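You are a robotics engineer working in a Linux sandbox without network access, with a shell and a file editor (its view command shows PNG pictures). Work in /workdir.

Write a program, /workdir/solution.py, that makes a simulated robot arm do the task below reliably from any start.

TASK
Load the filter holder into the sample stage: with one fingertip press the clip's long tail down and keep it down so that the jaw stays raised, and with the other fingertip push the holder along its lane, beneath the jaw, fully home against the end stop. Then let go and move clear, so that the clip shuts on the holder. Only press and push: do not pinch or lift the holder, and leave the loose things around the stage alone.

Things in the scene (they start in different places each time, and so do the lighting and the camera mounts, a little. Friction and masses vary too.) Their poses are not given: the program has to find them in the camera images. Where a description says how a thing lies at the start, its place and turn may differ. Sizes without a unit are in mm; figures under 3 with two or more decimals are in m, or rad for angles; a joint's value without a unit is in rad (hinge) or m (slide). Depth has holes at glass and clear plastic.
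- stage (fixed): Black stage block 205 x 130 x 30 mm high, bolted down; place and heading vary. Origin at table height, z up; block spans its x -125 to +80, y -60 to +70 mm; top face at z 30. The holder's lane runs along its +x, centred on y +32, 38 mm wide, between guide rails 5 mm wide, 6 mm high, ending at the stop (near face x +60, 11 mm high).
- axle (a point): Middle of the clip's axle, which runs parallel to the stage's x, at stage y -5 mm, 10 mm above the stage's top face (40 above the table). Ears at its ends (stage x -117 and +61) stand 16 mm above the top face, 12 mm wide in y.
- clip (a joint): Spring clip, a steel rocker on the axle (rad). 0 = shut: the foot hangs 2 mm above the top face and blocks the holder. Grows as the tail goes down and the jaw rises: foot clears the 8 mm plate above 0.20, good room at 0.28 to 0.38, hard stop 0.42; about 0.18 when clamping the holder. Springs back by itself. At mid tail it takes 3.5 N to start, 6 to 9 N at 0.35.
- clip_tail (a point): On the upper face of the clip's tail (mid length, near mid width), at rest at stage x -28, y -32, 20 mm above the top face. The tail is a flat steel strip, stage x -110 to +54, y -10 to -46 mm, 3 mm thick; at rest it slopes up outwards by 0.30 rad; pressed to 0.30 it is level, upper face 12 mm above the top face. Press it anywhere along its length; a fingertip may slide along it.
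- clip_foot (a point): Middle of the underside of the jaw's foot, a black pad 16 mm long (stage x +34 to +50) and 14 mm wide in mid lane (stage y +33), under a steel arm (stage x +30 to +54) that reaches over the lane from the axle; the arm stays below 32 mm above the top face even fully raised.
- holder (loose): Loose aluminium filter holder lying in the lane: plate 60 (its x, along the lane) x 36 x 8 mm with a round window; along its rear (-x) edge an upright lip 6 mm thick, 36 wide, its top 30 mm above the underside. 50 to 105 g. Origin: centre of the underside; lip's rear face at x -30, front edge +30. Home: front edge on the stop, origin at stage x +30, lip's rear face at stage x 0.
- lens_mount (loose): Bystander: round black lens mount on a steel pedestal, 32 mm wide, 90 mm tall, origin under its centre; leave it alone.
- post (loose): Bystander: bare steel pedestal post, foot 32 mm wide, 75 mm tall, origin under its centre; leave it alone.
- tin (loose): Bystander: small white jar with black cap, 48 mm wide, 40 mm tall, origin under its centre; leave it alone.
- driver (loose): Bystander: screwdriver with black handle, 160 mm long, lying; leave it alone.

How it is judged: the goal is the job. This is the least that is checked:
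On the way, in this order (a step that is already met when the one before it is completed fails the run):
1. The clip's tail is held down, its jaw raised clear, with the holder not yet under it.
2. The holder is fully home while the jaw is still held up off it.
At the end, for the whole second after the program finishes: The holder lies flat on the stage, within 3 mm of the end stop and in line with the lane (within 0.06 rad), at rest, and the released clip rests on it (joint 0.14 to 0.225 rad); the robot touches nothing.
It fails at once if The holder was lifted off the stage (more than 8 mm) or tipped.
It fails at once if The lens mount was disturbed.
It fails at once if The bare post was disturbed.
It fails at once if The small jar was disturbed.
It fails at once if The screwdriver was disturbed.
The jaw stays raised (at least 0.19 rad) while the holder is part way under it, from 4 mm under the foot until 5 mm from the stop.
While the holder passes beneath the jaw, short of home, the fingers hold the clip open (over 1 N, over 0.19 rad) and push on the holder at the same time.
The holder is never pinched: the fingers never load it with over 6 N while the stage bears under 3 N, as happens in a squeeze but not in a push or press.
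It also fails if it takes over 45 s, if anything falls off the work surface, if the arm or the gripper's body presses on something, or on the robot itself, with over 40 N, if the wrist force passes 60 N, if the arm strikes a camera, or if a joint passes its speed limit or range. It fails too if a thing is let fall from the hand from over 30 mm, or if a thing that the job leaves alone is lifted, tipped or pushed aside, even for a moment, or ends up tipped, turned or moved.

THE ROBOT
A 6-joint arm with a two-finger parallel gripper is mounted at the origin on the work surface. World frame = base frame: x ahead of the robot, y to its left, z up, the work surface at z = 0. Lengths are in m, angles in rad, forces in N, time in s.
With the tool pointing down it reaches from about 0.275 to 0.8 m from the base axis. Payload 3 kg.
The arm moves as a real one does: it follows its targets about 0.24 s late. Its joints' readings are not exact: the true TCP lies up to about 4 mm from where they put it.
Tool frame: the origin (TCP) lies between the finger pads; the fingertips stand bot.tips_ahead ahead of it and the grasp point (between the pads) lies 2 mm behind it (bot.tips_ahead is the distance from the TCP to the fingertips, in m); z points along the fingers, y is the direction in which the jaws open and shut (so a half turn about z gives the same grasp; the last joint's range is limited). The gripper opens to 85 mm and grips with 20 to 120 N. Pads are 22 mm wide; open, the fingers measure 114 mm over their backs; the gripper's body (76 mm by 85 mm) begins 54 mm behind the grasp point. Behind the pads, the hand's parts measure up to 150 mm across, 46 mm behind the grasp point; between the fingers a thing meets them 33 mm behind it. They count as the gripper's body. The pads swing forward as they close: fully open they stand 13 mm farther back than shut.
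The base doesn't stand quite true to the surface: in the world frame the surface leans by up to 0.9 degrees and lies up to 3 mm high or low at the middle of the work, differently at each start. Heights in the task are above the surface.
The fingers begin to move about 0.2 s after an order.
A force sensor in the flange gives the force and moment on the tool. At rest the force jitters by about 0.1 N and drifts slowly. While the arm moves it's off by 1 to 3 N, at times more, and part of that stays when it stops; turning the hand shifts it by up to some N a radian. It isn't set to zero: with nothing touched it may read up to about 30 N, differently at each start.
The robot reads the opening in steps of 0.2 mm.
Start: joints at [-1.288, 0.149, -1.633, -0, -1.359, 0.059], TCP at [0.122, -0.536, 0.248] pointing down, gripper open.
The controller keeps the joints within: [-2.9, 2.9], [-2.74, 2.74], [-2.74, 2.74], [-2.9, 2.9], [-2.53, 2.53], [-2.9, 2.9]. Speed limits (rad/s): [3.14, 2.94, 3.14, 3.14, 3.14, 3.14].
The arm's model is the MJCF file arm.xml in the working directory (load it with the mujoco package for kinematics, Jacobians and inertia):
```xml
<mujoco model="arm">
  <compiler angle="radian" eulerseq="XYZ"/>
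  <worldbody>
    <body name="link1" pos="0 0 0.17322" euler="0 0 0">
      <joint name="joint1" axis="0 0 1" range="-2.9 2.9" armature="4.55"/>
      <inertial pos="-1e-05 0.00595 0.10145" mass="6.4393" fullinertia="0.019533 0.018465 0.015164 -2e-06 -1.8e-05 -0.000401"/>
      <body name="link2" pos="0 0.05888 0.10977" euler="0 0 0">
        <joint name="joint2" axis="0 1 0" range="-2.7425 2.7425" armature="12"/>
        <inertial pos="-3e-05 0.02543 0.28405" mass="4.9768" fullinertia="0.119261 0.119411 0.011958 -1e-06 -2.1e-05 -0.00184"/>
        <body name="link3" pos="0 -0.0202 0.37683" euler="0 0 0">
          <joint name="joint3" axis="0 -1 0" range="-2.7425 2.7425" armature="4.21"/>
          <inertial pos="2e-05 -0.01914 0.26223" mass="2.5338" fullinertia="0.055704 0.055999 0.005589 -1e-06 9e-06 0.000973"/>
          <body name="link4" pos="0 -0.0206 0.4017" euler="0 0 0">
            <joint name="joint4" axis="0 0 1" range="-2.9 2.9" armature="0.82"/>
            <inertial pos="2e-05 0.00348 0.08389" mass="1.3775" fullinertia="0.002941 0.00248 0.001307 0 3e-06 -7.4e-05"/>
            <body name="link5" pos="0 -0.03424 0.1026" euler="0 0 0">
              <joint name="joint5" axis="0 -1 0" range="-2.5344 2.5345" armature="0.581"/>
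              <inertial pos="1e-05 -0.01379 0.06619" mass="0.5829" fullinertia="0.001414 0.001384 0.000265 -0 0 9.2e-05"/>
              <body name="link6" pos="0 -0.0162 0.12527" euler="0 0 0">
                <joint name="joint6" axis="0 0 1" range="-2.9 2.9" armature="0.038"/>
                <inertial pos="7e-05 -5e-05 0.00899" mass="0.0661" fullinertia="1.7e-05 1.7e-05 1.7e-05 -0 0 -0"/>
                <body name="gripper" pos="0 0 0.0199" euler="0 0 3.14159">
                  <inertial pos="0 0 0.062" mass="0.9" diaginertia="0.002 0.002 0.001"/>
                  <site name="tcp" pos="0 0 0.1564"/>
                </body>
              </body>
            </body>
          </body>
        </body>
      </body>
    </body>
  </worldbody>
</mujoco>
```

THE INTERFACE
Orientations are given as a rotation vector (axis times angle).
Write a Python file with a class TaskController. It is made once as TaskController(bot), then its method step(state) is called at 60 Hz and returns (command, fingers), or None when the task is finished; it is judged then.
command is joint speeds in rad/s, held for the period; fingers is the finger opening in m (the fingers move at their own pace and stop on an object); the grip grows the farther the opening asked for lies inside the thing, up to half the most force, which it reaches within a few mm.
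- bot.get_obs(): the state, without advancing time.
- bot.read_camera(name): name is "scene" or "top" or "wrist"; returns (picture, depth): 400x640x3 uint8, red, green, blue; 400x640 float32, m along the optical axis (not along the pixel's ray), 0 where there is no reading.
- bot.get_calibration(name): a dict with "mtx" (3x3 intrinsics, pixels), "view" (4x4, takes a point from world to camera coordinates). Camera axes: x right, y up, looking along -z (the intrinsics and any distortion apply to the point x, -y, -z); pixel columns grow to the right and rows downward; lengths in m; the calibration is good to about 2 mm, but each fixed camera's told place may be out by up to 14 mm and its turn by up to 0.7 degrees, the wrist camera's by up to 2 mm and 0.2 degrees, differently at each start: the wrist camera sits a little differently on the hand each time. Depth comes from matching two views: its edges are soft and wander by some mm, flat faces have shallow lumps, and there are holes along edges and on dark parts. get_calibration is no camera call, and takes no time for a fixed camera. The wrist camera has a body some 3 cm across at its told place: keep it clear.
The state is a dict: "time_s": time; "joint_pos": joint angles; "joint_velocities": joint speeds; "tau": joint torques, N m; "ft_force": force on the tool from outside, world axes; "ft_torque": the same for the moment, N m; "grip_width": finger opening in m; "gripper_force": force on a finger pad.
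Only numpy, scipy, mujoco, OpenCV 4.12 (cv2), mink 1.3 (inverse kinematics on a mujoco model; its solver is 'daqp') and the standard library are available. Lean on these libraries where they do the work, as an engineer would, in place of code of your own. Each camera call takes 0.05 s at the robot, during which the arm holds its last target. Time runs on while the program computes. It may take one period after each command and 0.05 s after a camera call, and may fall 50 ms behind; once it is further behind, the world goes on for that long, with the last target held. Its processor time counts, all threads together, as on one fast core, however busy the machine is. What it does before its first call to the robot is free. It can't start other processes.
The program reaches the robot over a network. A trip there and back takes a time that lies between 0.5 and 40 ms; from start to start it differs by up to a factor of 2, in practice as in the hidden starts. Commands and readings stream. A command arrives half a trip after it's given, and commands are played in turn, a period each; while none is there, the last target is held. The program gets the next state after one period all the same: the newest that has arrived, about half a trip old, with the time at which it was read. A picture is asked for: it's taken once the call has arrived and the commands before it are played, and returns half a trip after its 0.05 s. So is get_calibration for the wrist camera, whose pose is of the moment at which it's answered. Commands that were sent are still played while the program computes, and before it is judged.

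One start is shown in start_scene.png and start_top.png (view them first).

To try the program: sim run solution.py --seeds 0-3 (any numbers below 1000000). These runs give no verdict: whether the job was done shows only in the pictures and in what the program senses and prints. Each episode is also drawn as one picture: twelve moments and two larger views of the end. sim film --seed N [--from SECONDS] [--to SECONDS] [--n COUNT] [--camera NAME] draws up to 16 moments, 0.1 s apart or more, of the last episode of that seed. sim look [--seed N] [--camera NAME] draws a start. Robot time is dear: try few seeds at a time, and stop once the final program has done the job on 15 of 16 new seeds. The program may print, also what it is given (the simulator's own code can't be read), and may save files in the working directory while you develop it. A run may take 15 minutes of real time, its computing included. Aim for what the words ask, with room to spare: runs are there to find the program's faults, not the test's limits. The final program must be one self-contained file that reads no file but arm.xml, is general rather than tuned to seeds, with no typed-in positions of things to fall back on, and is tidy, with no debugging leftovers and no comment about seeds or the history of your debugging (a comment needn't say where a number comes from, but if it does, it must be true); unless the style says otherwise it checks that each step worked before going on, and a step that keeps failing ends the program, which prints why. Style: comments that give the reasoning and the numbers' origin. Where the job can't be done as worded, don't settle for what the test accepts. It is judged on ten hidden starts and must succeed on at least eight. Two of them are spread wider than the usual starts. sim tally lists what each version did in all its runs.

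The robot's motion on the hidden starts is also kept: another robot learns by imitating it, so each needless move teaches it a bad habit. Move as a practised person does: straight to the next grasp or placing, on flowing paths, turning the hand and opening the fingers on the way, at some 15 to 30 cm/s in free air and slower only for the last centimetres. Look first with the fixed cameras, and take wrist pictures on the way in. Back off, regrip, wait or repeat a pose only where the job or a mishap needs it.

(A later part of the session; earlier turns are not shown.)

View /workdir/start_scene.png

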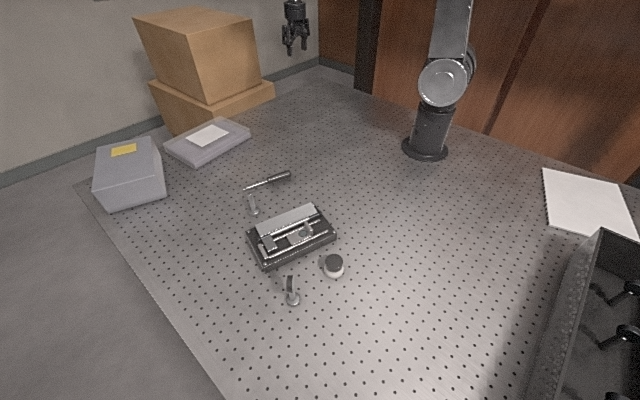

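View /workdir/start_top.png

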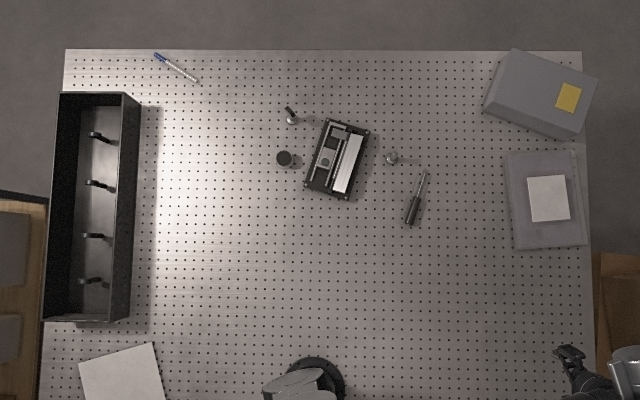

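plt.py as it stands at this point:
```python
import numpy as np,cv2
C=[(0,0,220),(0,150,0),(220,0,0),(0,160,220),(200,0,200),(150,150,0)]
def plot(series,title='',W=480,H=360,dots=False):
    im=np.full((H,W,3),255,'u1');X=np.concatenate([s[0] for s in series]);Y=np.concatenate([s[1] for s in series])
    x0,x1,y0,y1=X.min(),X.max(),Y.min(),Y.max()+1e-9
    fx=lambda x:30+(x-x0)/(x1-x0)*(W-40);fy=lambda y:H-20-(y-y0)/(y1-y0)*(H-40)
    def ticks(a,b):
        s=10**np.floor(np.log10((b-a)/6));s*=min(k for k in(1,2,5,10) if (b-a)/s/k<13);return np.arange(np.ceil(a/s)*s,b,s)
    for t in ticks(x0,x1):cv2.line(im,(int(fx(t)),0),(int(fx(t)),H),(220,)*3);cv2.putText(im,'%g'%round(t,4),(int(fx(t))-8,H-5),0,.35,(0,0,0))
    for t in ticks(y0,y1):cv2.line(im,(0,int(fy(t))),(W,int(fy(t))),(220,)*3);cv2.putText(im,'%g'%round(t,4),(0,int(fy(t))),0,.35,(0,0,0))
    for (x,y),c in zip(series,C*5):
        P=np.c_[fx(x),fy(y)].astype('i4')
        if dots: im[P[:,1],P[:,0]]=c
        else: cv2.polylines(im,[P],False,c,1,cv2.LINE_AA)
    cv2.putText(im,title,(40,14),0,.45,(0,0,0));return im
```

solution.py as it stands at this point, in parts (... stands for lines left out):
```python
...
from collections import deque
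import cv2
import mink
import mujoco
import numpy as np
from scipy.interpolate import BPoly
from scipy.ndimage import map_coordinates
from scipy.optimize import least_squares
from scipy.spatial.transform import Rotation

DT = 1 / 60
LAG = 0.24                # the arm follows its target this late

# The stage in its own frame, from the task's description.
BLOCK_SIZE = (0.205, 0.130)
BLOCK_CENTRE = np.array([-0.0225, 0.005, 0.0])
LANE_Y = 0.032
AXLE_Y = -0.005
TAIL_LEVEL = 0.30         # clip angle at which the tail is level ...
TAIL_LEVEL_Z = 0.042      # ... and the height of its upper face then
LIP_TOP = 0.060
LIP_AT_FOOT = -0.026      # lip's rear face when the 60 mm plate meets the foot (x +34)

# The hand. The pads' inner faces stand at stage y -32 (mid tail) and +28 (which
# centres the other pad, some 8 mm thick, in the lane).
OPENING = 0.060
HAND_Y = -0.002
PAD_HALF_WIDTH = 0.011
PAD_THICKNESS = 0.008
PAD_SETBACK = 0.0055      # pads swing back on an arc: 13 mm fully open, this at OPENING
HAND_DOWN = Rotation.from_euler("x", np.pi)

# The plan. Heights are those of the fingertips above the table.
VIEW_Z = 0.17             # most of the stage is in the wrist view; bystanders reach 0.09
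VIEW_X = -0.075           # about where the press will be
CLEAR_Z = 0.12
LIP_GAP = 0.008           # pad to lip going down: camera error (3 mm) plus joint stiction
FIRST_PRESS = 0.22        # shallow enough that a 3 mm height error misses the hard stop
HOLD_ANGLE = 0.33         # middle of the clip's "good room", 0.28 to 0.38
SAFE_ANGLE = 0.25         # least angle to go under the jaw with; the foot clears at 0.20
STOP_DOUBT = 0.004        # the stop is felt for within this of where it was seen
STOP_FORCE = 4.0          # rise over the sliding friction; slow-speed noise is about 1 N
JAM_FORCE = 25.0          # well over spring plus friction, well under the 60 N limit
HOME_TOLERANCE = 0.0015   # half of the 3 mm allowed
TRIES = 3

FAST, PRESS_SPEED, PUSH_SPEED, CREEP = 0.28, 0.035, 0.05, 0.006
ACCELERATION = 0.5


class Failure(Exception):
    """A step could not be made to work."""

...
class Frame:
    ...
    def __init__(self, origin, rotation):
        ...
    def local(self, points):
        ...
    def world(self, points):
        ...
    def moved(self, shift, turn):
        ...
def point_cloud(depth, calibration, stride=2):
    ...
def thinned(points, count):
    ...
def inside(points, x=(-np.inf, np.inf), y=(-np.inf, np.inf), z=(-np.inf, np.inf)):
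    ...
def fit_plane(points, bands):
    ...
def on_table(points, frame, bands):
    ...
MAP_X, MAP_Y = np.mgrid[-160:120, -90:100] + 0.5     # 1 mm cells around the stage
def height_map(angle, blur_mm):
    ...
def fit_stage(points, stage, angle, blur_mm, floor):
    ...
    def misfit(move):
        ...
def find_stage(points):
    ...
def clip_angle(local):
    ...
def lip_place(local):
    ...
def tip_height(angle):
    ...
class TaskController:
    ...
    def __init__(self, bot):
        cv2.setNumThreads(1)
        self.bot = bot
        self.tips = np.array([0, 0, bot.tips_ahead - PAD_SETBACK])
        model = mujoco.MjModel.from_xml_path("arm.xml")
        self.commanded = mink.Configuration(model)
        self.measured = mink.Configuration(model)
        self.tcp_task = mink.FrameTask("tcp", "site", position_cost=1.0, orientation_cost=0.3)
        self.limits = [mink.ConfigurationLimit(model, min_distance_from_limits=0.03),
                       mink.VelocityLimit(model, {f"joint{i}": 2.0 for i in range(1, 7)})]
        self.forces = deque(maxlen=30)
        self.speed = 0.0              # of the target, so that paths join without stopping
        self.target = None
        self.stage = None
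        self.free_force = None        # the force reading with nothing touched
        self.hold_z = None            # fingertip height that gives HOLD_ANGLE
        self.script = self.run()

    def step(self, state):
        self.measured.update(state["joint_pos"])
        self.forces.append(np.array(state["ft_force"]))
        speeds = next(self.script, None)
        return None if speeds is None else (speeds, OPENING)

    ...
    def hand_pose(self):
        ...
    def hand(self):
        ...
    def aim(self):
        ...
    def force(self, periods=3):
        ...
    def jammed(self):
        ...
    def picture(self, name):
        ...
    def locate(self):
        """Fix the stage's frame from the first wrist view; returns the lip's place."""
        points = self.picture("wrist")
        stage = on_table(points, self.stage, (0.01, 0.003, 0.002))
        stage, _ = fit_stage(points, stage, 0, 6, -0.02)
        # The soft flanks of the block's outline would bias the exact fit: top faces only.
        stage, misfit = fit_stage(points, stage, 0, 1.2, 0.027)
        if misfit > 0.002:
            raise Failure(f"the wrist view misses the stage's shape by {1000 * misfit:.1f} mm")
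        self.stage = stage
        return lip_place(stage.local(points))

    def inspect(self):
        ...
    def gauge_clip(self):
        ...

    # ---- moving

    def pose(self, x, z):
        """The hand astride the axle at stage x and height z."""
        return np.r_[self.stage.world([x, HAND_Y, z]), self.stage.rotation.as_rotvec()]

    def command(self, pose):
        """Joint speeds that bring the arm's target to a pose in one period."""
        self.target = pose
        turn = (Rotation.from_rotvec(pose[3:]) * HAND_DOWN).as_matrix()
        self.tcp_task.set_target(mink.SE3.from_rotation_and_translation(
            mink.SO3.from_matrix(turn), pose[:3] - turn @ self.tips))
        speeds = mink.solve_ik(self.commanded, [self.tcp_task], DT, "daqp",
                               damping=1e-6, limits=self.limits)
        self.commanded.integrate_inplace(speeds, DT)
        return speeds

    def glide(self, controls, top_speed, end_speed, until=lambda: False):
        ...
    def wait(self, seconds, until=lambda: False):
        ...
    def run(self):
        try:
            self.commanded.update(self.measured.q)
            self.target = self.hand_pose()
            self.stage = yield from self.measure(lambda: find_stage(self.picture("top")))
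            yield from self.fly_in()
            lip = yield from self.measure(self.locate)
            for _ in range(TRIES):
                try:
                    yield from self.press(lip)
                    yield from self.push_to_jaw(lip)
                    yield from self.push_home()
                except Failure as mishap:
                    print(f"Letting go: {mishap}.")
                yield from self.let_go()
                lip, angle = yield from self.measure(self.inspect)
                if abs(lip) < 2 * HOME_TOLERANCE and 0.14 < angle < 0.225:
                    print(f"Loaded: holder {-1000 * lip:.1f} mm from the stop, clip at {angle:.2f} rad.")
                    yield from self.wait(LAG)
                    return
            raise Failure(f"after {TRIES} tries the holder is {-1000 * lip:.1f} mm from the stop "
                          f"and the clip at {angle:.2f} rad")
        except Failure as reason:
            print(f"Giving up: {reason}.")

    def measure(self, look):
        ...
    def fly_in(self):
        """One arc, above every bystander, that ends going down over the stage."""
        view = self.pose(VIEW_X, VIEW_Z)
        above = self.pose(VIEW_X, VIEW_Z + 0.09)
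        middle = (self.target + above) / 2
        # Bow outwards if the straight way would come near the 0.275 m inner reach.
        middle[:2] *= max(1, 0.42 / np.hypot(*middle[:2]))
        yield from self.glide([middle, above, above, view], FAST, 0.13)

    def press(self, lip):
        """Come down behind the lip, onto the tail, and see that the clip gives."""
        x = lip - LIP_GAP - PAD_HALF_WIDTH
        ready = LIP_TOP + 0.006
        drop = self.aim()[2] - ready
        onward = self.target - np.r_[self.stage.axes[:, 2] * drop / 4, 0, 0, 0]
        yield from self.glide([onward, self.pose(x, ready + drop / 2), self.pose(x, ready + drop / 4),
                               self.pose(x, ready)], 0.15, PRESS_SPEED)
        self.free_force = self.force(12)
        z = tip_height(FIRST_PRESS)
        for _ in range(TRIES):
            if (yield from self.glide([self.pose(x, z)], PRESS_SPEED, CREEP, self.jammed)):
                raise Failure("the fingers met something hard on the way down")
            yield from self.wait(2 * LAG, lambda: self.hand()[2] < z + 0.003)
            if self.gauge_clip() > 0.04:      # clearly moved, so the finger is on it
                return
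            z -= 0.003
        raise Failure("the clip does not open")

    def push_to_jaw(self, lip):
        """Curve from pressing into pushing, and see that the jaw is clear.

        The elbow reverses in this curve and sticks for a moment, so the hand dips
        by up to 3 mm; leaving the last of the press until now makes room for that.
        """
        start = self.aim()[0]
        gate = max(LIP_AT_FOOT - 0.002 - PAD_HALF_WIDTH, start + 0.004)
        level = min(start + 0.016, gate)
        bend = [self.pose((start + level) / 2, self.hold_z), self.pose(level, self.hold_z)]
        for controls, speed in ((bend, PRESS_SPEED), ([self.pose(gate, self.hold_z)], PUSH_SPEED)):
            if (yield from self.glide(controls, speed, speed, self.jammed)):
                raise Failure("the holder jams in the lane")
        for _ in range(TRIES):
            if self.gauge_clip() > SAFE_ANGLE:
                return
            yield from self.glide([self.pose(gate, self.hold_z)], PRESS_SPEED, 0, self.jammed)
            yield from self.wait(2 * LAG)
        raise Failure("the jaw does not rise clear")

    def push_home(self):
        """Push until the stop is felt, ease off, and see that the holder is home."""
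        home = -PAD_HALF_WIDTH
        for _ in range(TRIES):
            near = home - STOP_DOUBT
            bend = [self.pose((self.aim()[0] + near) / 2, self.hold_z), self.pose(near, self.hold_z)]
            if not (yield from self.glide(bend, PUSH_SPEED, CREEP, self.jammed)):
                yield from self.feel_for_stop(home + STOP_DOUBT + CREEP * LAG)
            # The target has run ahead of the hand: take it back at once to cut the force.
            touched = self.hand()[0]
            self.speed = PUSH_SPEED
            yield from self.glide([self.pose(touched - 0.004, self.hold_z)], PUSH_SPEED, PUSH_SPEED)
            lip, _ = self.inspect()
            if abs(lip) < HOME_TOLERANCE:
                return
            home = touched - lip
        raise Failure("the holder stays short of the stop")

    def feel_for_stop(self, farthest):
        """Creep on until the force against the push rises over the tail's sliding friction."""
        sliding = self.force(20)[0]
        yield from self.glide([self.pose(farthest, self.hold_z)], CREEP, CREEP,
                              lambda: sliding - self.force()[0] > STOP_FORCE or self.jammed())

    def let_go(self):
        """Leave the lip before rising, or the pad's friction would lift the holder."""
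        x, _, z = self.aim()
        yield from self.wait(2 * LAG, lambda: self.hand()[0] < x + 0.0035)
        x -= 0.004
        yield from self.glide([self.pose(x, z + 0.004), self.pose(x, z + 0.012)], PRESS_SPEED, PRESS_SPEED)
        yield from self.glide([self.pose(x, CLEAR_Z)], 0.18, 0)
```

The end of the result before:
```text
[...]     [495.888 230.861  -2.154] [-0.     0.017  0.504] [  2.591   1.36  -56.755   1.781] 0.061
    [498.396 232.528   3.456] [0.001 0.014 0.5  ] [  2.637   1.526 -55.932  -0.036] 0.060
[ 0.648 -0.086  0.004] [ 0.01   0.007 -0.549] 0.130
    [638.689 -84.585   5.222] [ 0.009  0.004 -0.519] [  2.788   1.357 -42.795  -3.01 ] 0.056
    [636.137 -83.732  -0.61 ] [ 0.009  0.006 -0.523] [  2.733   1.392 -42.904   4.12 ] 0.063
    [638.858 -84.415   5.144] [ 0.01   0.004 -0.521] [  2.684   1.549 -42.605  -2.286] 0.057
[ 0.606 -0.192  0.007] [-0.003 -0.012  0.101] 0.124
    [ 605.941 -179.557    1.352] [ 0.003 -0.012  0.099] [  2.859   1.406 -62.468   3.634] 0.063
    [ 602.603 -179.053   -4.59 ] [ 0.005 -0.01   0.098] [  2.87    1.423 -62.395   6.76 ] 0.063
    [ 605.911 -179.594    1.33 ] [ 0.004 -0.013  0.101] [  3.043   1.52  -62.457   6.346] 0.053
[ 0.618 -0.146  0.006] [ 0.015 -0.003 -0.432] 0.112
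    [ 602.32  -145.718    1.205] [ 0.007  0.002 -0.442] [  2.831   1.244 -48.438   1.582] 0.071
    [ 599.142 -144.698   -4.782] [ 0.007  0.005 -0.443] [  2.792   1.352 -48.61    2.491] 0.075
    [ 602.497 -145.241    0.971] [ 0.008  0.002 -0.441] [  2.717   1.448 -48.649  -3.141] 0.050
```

```bash
cd /workdir; sed -i 's/if misfit > 0.002:/if misfit > 0.003:/' solution.py
cat > v5.py <<'E'
import pickle,glob,sys,numpy as np,cv2
from plt import plot
rows=[]
for f in sorted(glob.glob('data/r*.pkl'))[-int(sys.argv[1]):]:
    D=pickle.load(open(f,'rb'));L=D['log'];o,A=D['stage'];t=np.array([l[0]['time_s'] for l in L]);F=np.array([l[0]['ft_force'] for l in L])@A-D['free']
    H=np.array([l[1][:3] for l in L]);h=(H-o)@A*1000;c=(np.array([l[2][:3] for l in L])-o)@A*1000;k=h[:,2]<62
    v=np.linalg.norm(np.diff(H,axis=0),axis=1)/np.maximum(np.diff(t),1e-3)
    rows.append(np.hstack([plot([(h[k,0],h[k,2]),(c[k,0],np.minimum(c[k,2],62)),(h[k,0],h[k,1]+50)],'z(x), y+50 %s'%o.round(3)),plot([(t[k],h[k,0]),(t[k],c[k,0]),(t[k],h[k,2]-60)],'x(t)'),plot([(t[k],F[k,j]) for j in range(3)],'F'),plot([(t[1:],v)],'speed')]))
cv2.imwrite('a.png',np.vstack(rows))
E
cat solution.py dbg_tail.py > dbg.py; sim run dbg.py --seeds 0-2; python3 v5.py 3
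```

View /workdir/a.png

```text
seed 0: ran (10.81 s)
  peaks (forces smoothed over 0.04 s; joint_speed as a share of its limit): {'wrist_N': 16.98, 'joint_speed': 0.19}
  printed:
    stage [ 0.638 -0.085  0.005] [ 0.009  0.004 -0.522] corr [-8.5 -3.4  1.3] [-0.    -0.003  0.027]
    3.05 locate -42.8 hand [-68.8  -5.7 208.4] hold None
    4.78 gauge 84.6 hand [-61.3  -2.   47.5] hold 39.1
    5.52 gauge 337.6 hand [-48.4  -1.6  38.7] hold 38.9
    7.47 inspect [-2.000e-01  3.647e+02] hand [-9.9 -1.5 37.9] hold 38.9
    9.22 inspect [  0.9 179.7] hand [-18.1  -1.3 110.8] hold 38.9
    Loaded: holder -0.9 mm from the stop, clip at 0.18 rad.
seed 1: ran (18.07 s)
  peaks (forces smoothed over 0.04 s; joint_speed as a share of its limit): {'wrist_N': 19.7, 'joint_speed': 0.25}
  printed:
    stage [0.498 0.232 0.004] [0.001 0.014 0.505] corr [ -1.2 -19.3   7.6] [-0.013  0.004  0.008]
    3.57 locate -55.5 hand [-80.3   8.1 200.7] hold None
    5.25 gauge 39.2 hand [-74.   -2.1  47.6] hold 37.5
    5.55 gauge 121.3 hand [-73.8  -2.1  44.6] hold 37.4
    6.52 gauge 423.3 hand [-53.   -2.5  35. ] hold 37.5
    7.59 inspect [ -8. 417.] hand [-18.2  -3.2  34.9] hold 37.5
    8.29 inspect [ -8.  420.8] hand [-18.2  -3.4  34.9] hold 37.5
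    8.97 inspect [ -7.9 417.1] hand [-17.9  -3.4  34.9] hold 37.5
    Letting go: the holder stays short of the stop.
    10.46 inspect [ -6.7 183.7] hand [-25.8  -2.8 110.3] hold 37.5
    11.97 gauge 180.6 hand [-25.3  -2.1  47.5] hold 42.5
    12.21 gauge 182.1 hand [-25.2  -2.2  45.2] hold 40.3
    12.86 gauge 238.5 hand [-21.8  -2.1  40.6] hold 37.6
    13.55 gauge 308.9 hand [-20.9  -2.   38.5] hold 37.9
    14.73 inspect [ -0.  317.9] hand [-9.8 -2.2 38.1] hold 37.9
    16.48 inspect [  0.8 181.1] hand [-17.4  -1.6 110.5] hold 37.9
    Loaded: holder -0.8 mm from the stop, clip at 0.18 rad.
seed 2: ran (10.82 s)
  peaks (forces smoothed over 0.04 s; joint_speed as a share of its limit): {'wrist_N': 17.29, 'joint_speed': 0.19}
  printed:
    stage [ 0.602 -0.146  0.001] [ 0.008  0.002 -0.441] corr [-14.5  -6.1  -4.2] [-0.009  0.004 -0.009]
    2.80 locate -48.5 hand [-62.7  -5.  212.4] hold None
    4.55 gauge 80.7 hand [-66.9  -1.9  47.8] hold 39.2
    5.40 gauge 375.5 hand [-50.9   2.3  37.9] hold 39.1
    7.73 inspect [1.00e-01 3.94e+02] hand [-9.3  2.9 37.6] hold 39.1
    9.24 inspect [  0.6 183.5] hand [-17.1  -2.1 110. ] hold 39.1
    Loaded: holder -0.6 mm from the stop, clip at 0.18 rad.
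seed 0 drawn, picture: /workdir/pics/film_15_0.png
seed 1 drawn, picture: /workdir/pics/film_15_1.png
seed 2 drawn, picture: /workdir/pics/film_15_2.png
3 run
```

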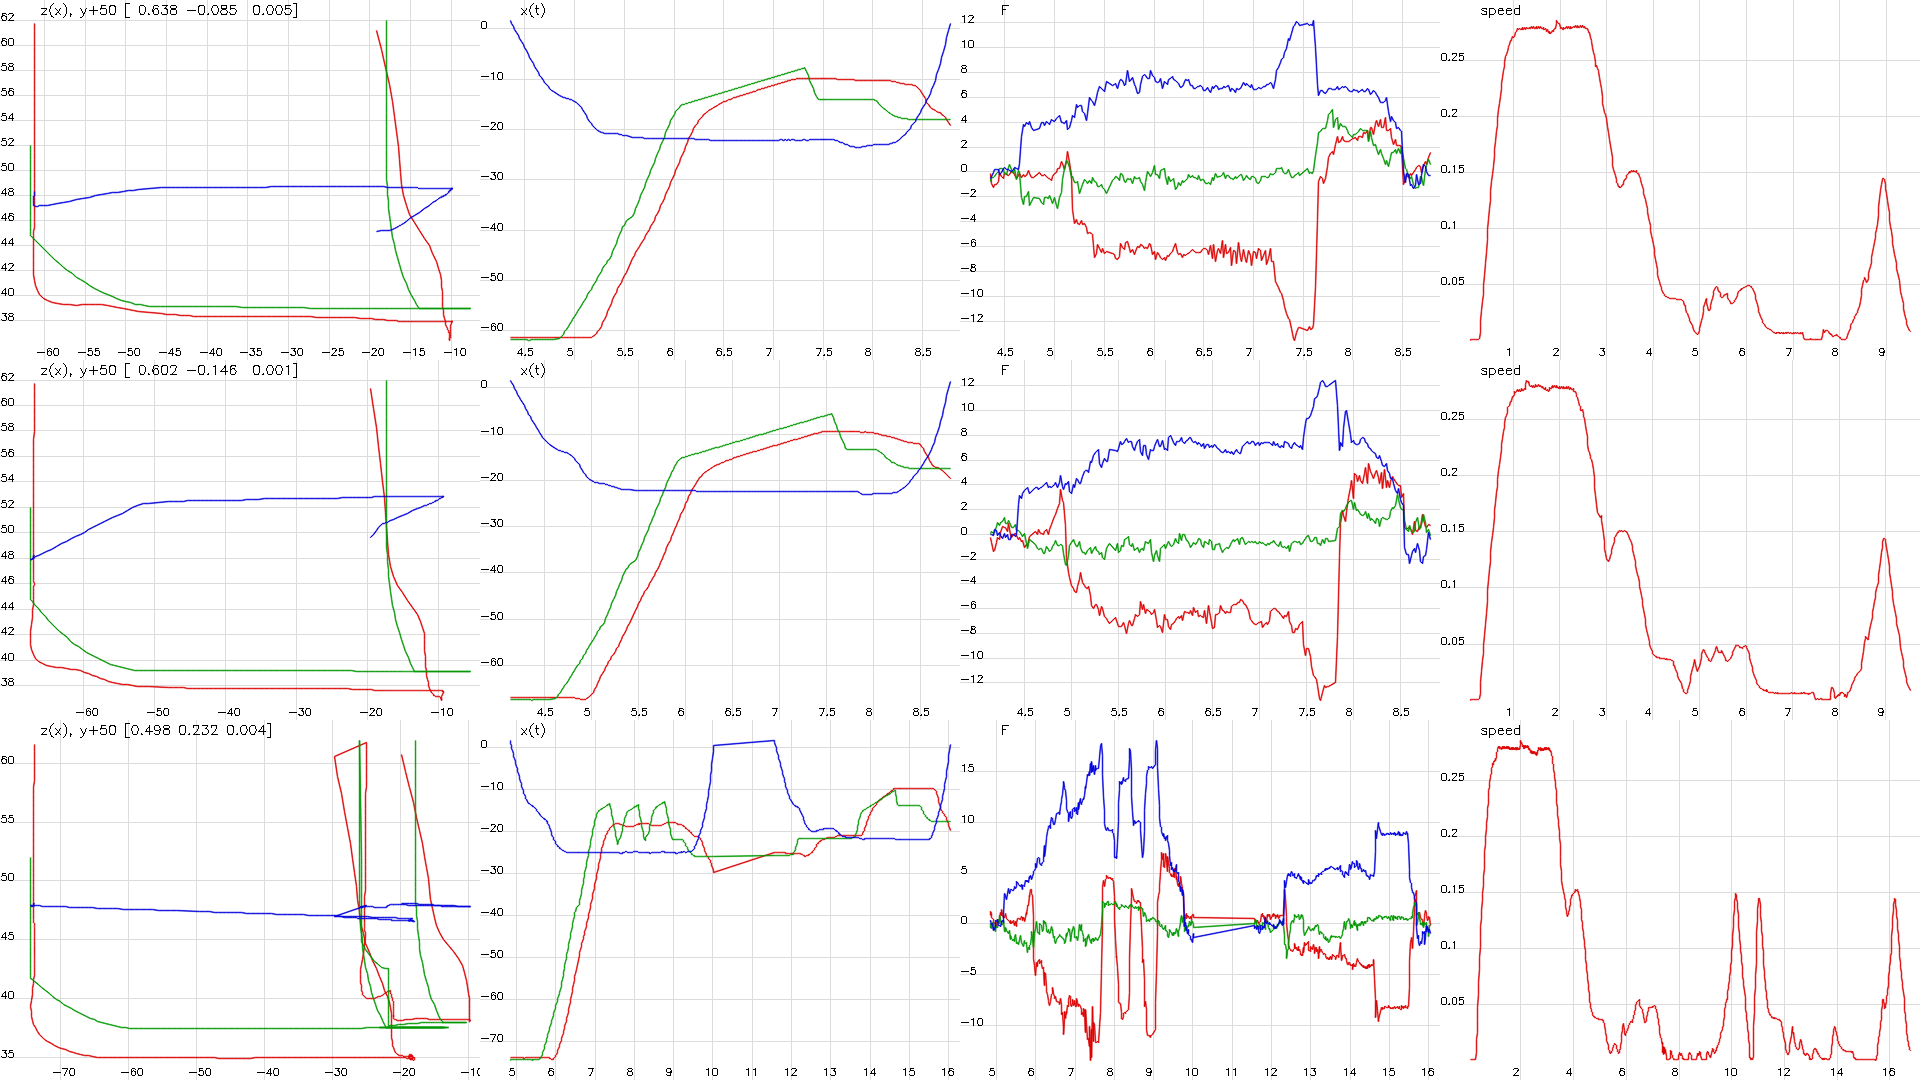

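```bash
cd /workdir; cat > v6.py <<'E'
import pickle,glob,sys,numpy as np,mujoco,cv2
from plt import plot
m=mujoco.MjModel.from_xml_path('arm.xml');dd=mujoco.MjData(m)
def grav(q,v): dd.qpos[:]=q;dd.qvel[:]=v;mujoco.mj_forward(m,dd);return dd.qfrc_bias.copy()
rows=[]
for f in sorted(glob.glob('data/r*.pkl'))[-2:]:
    L=pickle.load(open(f,'rb'))['log'];t=np.array([l[0]['time_s'] for l in L]);q,v,tau=[np.array([l[0][k] for l in L]) for k in('joint_pos','joint_velocities','tau')];c=np.array([l[3] for l in L])
    g=np.array([grav(*a) for a in zip(q,v)]);k=(t>4.4)&(t<10)
    rows.append(np.hstack([plot([(t[k],(z[k,j]-c[k][-1,j])*1e3) for z in(q,c)],'j%d'%(j+1)) for j in(0,1,2,4)]))
    rows.append(np.hstack([plot([(t[k],(tau-g)[k,j]),(t[k],(np.interp(t-.24,t,c[:,j])-q[:,j])[k]*1e3)],'tau,err j%d'%(j+1)) for j in(0,1,2,4)]))
cv2.imwrite('a.png',np.vstack(rows))
E
python3 v6.py
```

View /workdir/a.png

View /workdir/pics/film_15_0.png

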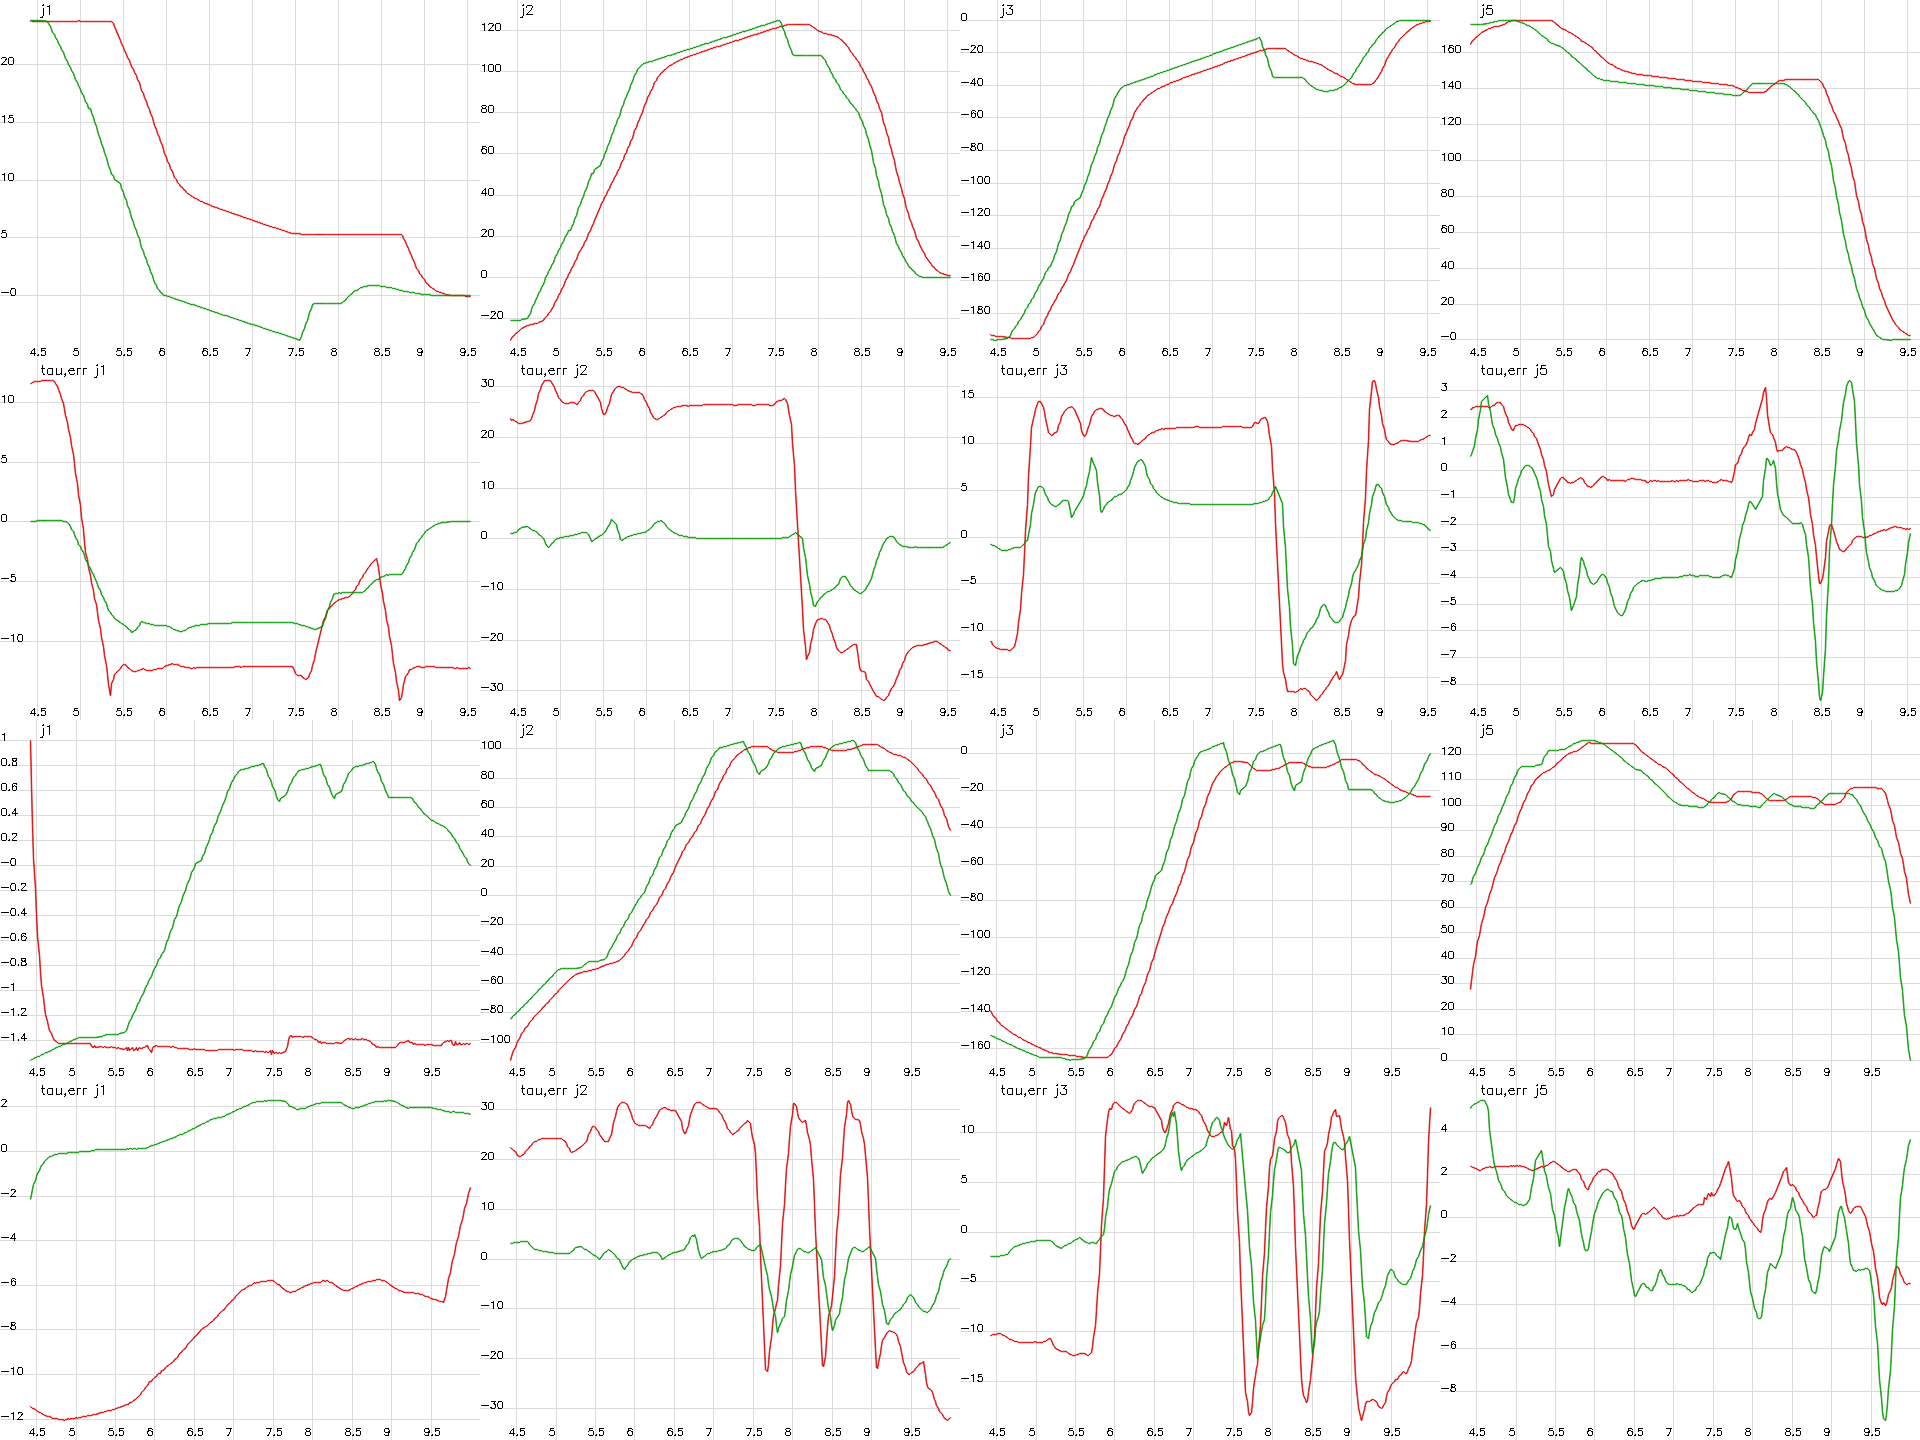

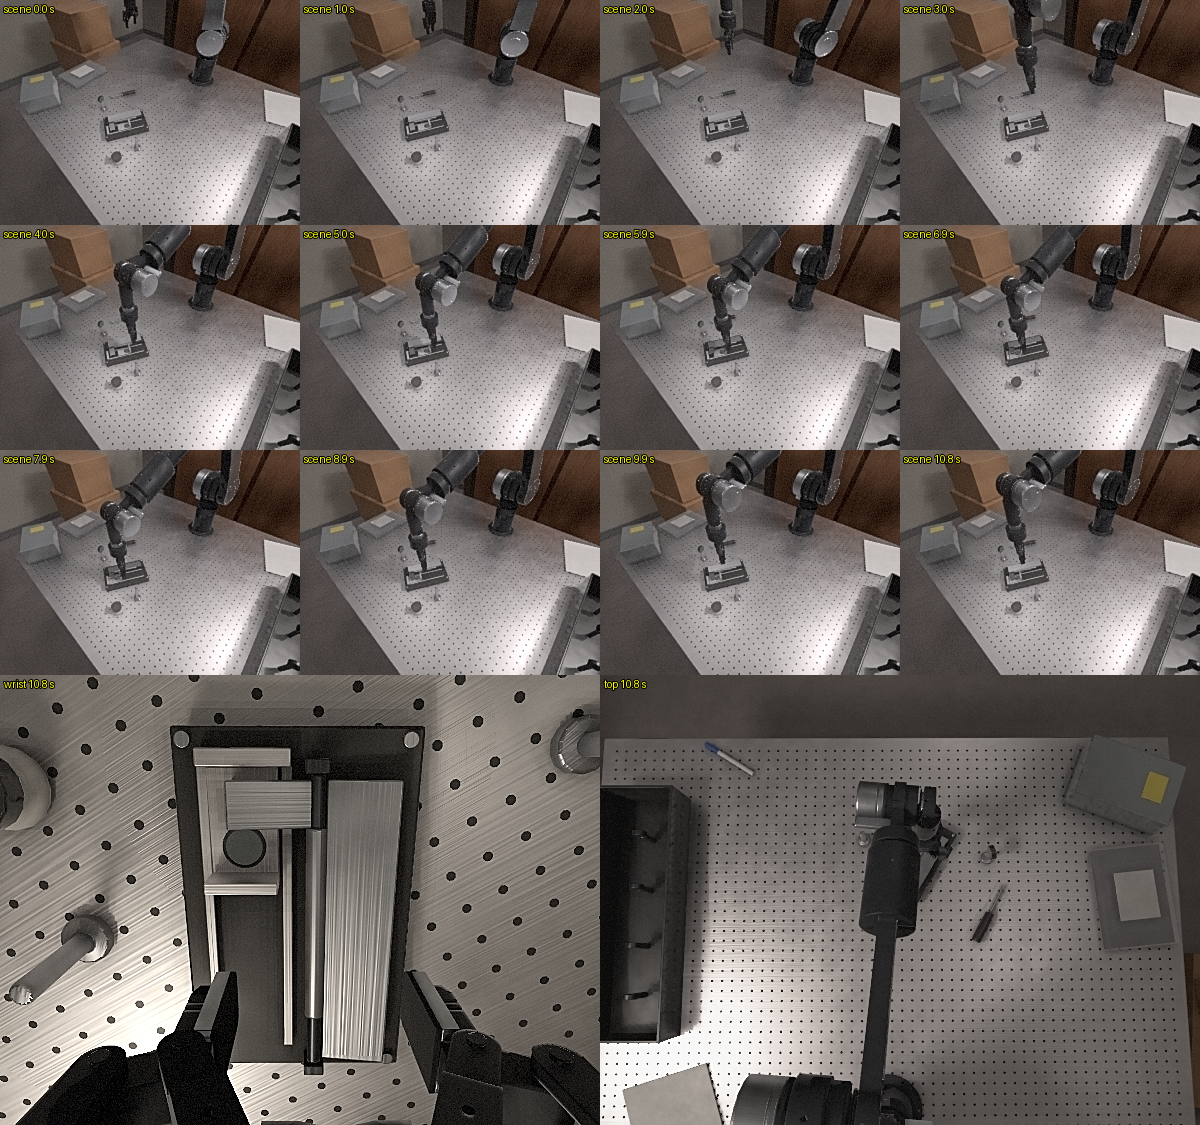

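```bash
cd /workdir; python3 - <<'E'
s=open('solution.py').read()
def rep(a,b):
    global s
    assert s.count(a)==1,a
    s=s.replace(a,b)
rep('''LAG = 0.24                # the arm follows its target this late
''','''LAG = 0.24                # the arm follows its target this late ...
LAG_SPREAD = np.linspace(LAG - 0.12, LAG + 0.12, 7)     # ... smoothed over about this span
# Under contact load the servos leave joint friction uncorrected: after a reversal
# the hand was measured to stay up to 5 mm off its target.
STICTION = 0.005
''')
rep("PAD_SETBACK = 0.0055      # pads swing back on an arc: 13 mm fully open, this at OPENING","PAD_SETBACK = 0.008       # from the tips' place when shut; measured pressing the tail at OPENING")
rep("0.28, 0.035, 0.05, 0.006","0.28, 0.035, 0.05, 0.01\nDESCENT = 0.14")
rep("view], FAST, 0.13)","view], FAST, DESCENT)")
rep("self.pose(x, ready)], 0.15,","self.pose(x, ready)], DESCENT,")
rep('''        self.target = None
''','''        self.target = None
        self.time = 0.0
        self.sent = deque(maxlen=30)  # (time, x, y, z) of the latest targets, trim included
        self.trim = np.zeros(3)
        self.sliding = False          # on the tail, where the trim is needed
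''')
rep('''        self.measured.update(state["joint_pos"])
''','''        self.time = state["time_s"]
        self.measured.update(state["joint_pos"])
''')
rep('''    def command(self, pose):
        """Joint speeds that bring the arm's target to a pose in one period."""
        self.target = pose
''','''    def update_trim(self):
        """While sliding, offset the target by what friction costs in height and sideways.

        That is the gap between the hand and where the targets sent, lagged, should
        have put it. Along the lane it is left alone, so the stop isn't fought.
        """
        gap = np.zeros(3)
        if self.sliding:
            times, *places = np.array(self.sent).T
            expected = np.array([np.interp(self.time - LAG_SPREAD, times, p).mean() for p in places])
            gap[1:] = (self.stage.local(expected) - self.hand())[1:]
            gap = self.stage.axes @ np.clip(gap, -1.5 * STICTION, 1.5 * STICTION)
        self.trim += (gap - self.trim) * DT / LAG

    def command(self, pose):
        """Joint speeds that bring the arm's target to a pose in one period."""
        self.target = pose
        self.update_trim()
        place = pose[:3] + self.trim
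        self.sent.append((self.time, *place))
''')
rep("pose[:3] - turn @ self.tips","place - turn @ self.tips")
rep('''            lip = yield from self.measure(self.locate)
''','''            lip, angle = (yield from self.measure(self.locate)), 0.0
''')
rep("self.press(lip)","self.press(lip, angle)")
rep('''                    yield from self.wait(LAG)
''','')
rep("def press(self, lip):","def press(self, lip, rest_angle):")
rep("z = tip_height(FIRST_PRESS)","z = tip_height(max(FIRST_PRESS, rest_angle + 0.1))")
rep("> 0.04:      # clearly","> rest_angle + 0.03:      # clearly")
rep('''        start = self.aim()[0]
''','''        self.sliding = True
        start = self.aim()[0]
''')
rep("self.push_to_jaw(lip)","self.push_to_jaw()");rep("def push_to_jaw(self, lip)","def push_to_jaw(self)")
rep("home + STOP_DOUBT + CREEP * LAG)","home + STOP_DOUBT + STICTION + CREEP * LAG)")
rep('''            yield from self.glide([self.pose(touched - 0.004, self.hold_z)], PUSH_SPEED, PUSH_SPEED)
''','''            back = self.pose(touched - STICTION - 0.002, self.hold_z)
            yield from self.glide([back], PUSH_SPEED, PRESS_SPEED)
''')
rep('''        sliding = self.force(20)[0]''','''        friction = self.force(20)[0]''');rep("lambda: sliding -","lambda: friction -")
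s=s[:s.index('        x, _, z = self.aim()\n')]+'''        self.sliding = False
        x, _, z = self.aim()
        x -= STICTION
        yield from self.glide([self.pose(x, z), self.pose(x, z + 0.012)], PRESS_SPEED, PRESS_SPEED)
        yield from self.glide([self.pose(x, CLEAR_Z)], 0.18, 0)
'''
open('solution.py','w').write(s)
E
cat solution.py dbg_tail.py > dbg.py; sim run dbg.py --seeds 1-4; python3 v5.py 4
```

View /workdir/a.png

```text
seed 1: ran (10.82 s)
  peaks (forces smoothed over 0.04 s; joint_speed as a share of its limit): {'wrist_N': 17.01, 'joint_speed': 0.25}
  printed:
    stage [0.498 0.232 0.004] [0.001 0.014 0.502] corr [ -1.4 -19.4   7.5] [-0.013  0.004  0.006]
    3.53 locate -56.0 hand [-82.3   6.3 203.5] hold None
    5.25 gauge 112.2 hand [-74.3  -2.3  47.5] hold 40.0
    6.23 gauge 366.4 hand [-52.4  -2.6  39.2] hold 40.2
    8.20 inspect [1.000e-01 3.413e+02] hand [-9.9 -3.1 40. ] hold 40.2
    9.47 inspect [  0.5 186.1] hand [-21.5  -1.8 110.5] hold 40.2
    Loaded: holder -0.5 mm from the stop, clip at 0.19 rad.
seed 2: ran (10.09 s)
  peaks (forces smoothed over 0.04 s; joint_speed as a share of its limit): {'wrist_N': 18.26, 'joint_speed': 0.19}
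  printed:
    stage [ 0.602 -0.146  0.001] [ 0.008  0.002 -0.441] corr [-14.5  -6.1  -4.2] [-0.009  0.003 -0.01 ]
    2.78 locate -48.8 hand [-63.5  -5.9 213.7] hold None
    4.58 gauge 155.7 hand [-67.1  -2.1  47.5] hold 41.6
    5.40 gauge 380.1 hand [-53.3   1.7  40.3] hold 41.6
    7.47 inspect [2.00e-01 3.37e+02] hand [-9.6 -2.2 41.2] hold 41.6
    8.74 inspect [  1.2 182.9] hand [-21.2  -2.  111.1] hold 41.6
    Loaded: holder -1.2 mm from the stop, clip at 0.18 rad.
seed 3: ran (9.92 s)
  peaks (forces smoothed over 0.04 s; joint_speed as a share of its limit): {'wrist_N': 16.99, 'joint_speed': 0.18}
  printed:
    stage [ 0.606 -0.18   0.001] [ 0.003 -0.012  0.094] corr [ 0.8 12.6 -6.2] [ 0.006 -0.001 -0.007]
    2.53 locate -63.2 hand [-81.7 -18.9 218. ] hold None
    4.35 gauge 153.6 hand [-81.4  -2.5  47.6] hold 41.7
    5.45 gauge 357.5 hand [-53.6  -1.9  41. ] hold 41.7
    7.32 inspect [ -0.4 355. ] hand [-11.2  -1.8  41.3] hold 41.7
    8.57 inspect [  0.7 177.2] hand [-22.8  -1.8 110. ] hold 41.7
    Loaded: holder -0.7 mm from the stop, clip at 0.18 rad.
seed 4: ran (9.91 s)
  peaks (forces smoothed over 0.04 s; joint_speed as a share of its limit): {'wrist_N': 19.62, 'joint_speed': 0.21}
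  printed:
    stage [ 0.589 -0.062  0.003] [-0.005  0.011 -0.454] corr [ 7.2  2.5 14.1] [-0.001 -0.002  0.019]
    2.95 locate -48.4 hand [-84.1 -11.1 196.4] hold None
    4.62 gauge 217.5 hand [-66.8  -2.2  47.8] hold 44.1
    5.42 gauge 387.4 hand [-53.1  -2.4  42.2] hold 43.7
    7.31 inspect [ -0.4 342.8] hand [-11.1  -2.1  43.5] hold 43.7
    8.56 inspect [  0.5 182.6] hand [-22.7  -2.  111. ] hold 43.7
    Loaded: holder -0.5 mm from the stop, clip at 0.18 rad.
seed 1 drawn, picture: /workdir/pics/film_19_1.png
seed 2 drawn, picture: /workdir/pics/film_19_2.png
seed 3 drawn, picture: /workdir/pics/film_19_3.png
seed 4 drawn, picture: /workdir/pics/film_19_4.png
4 run
```

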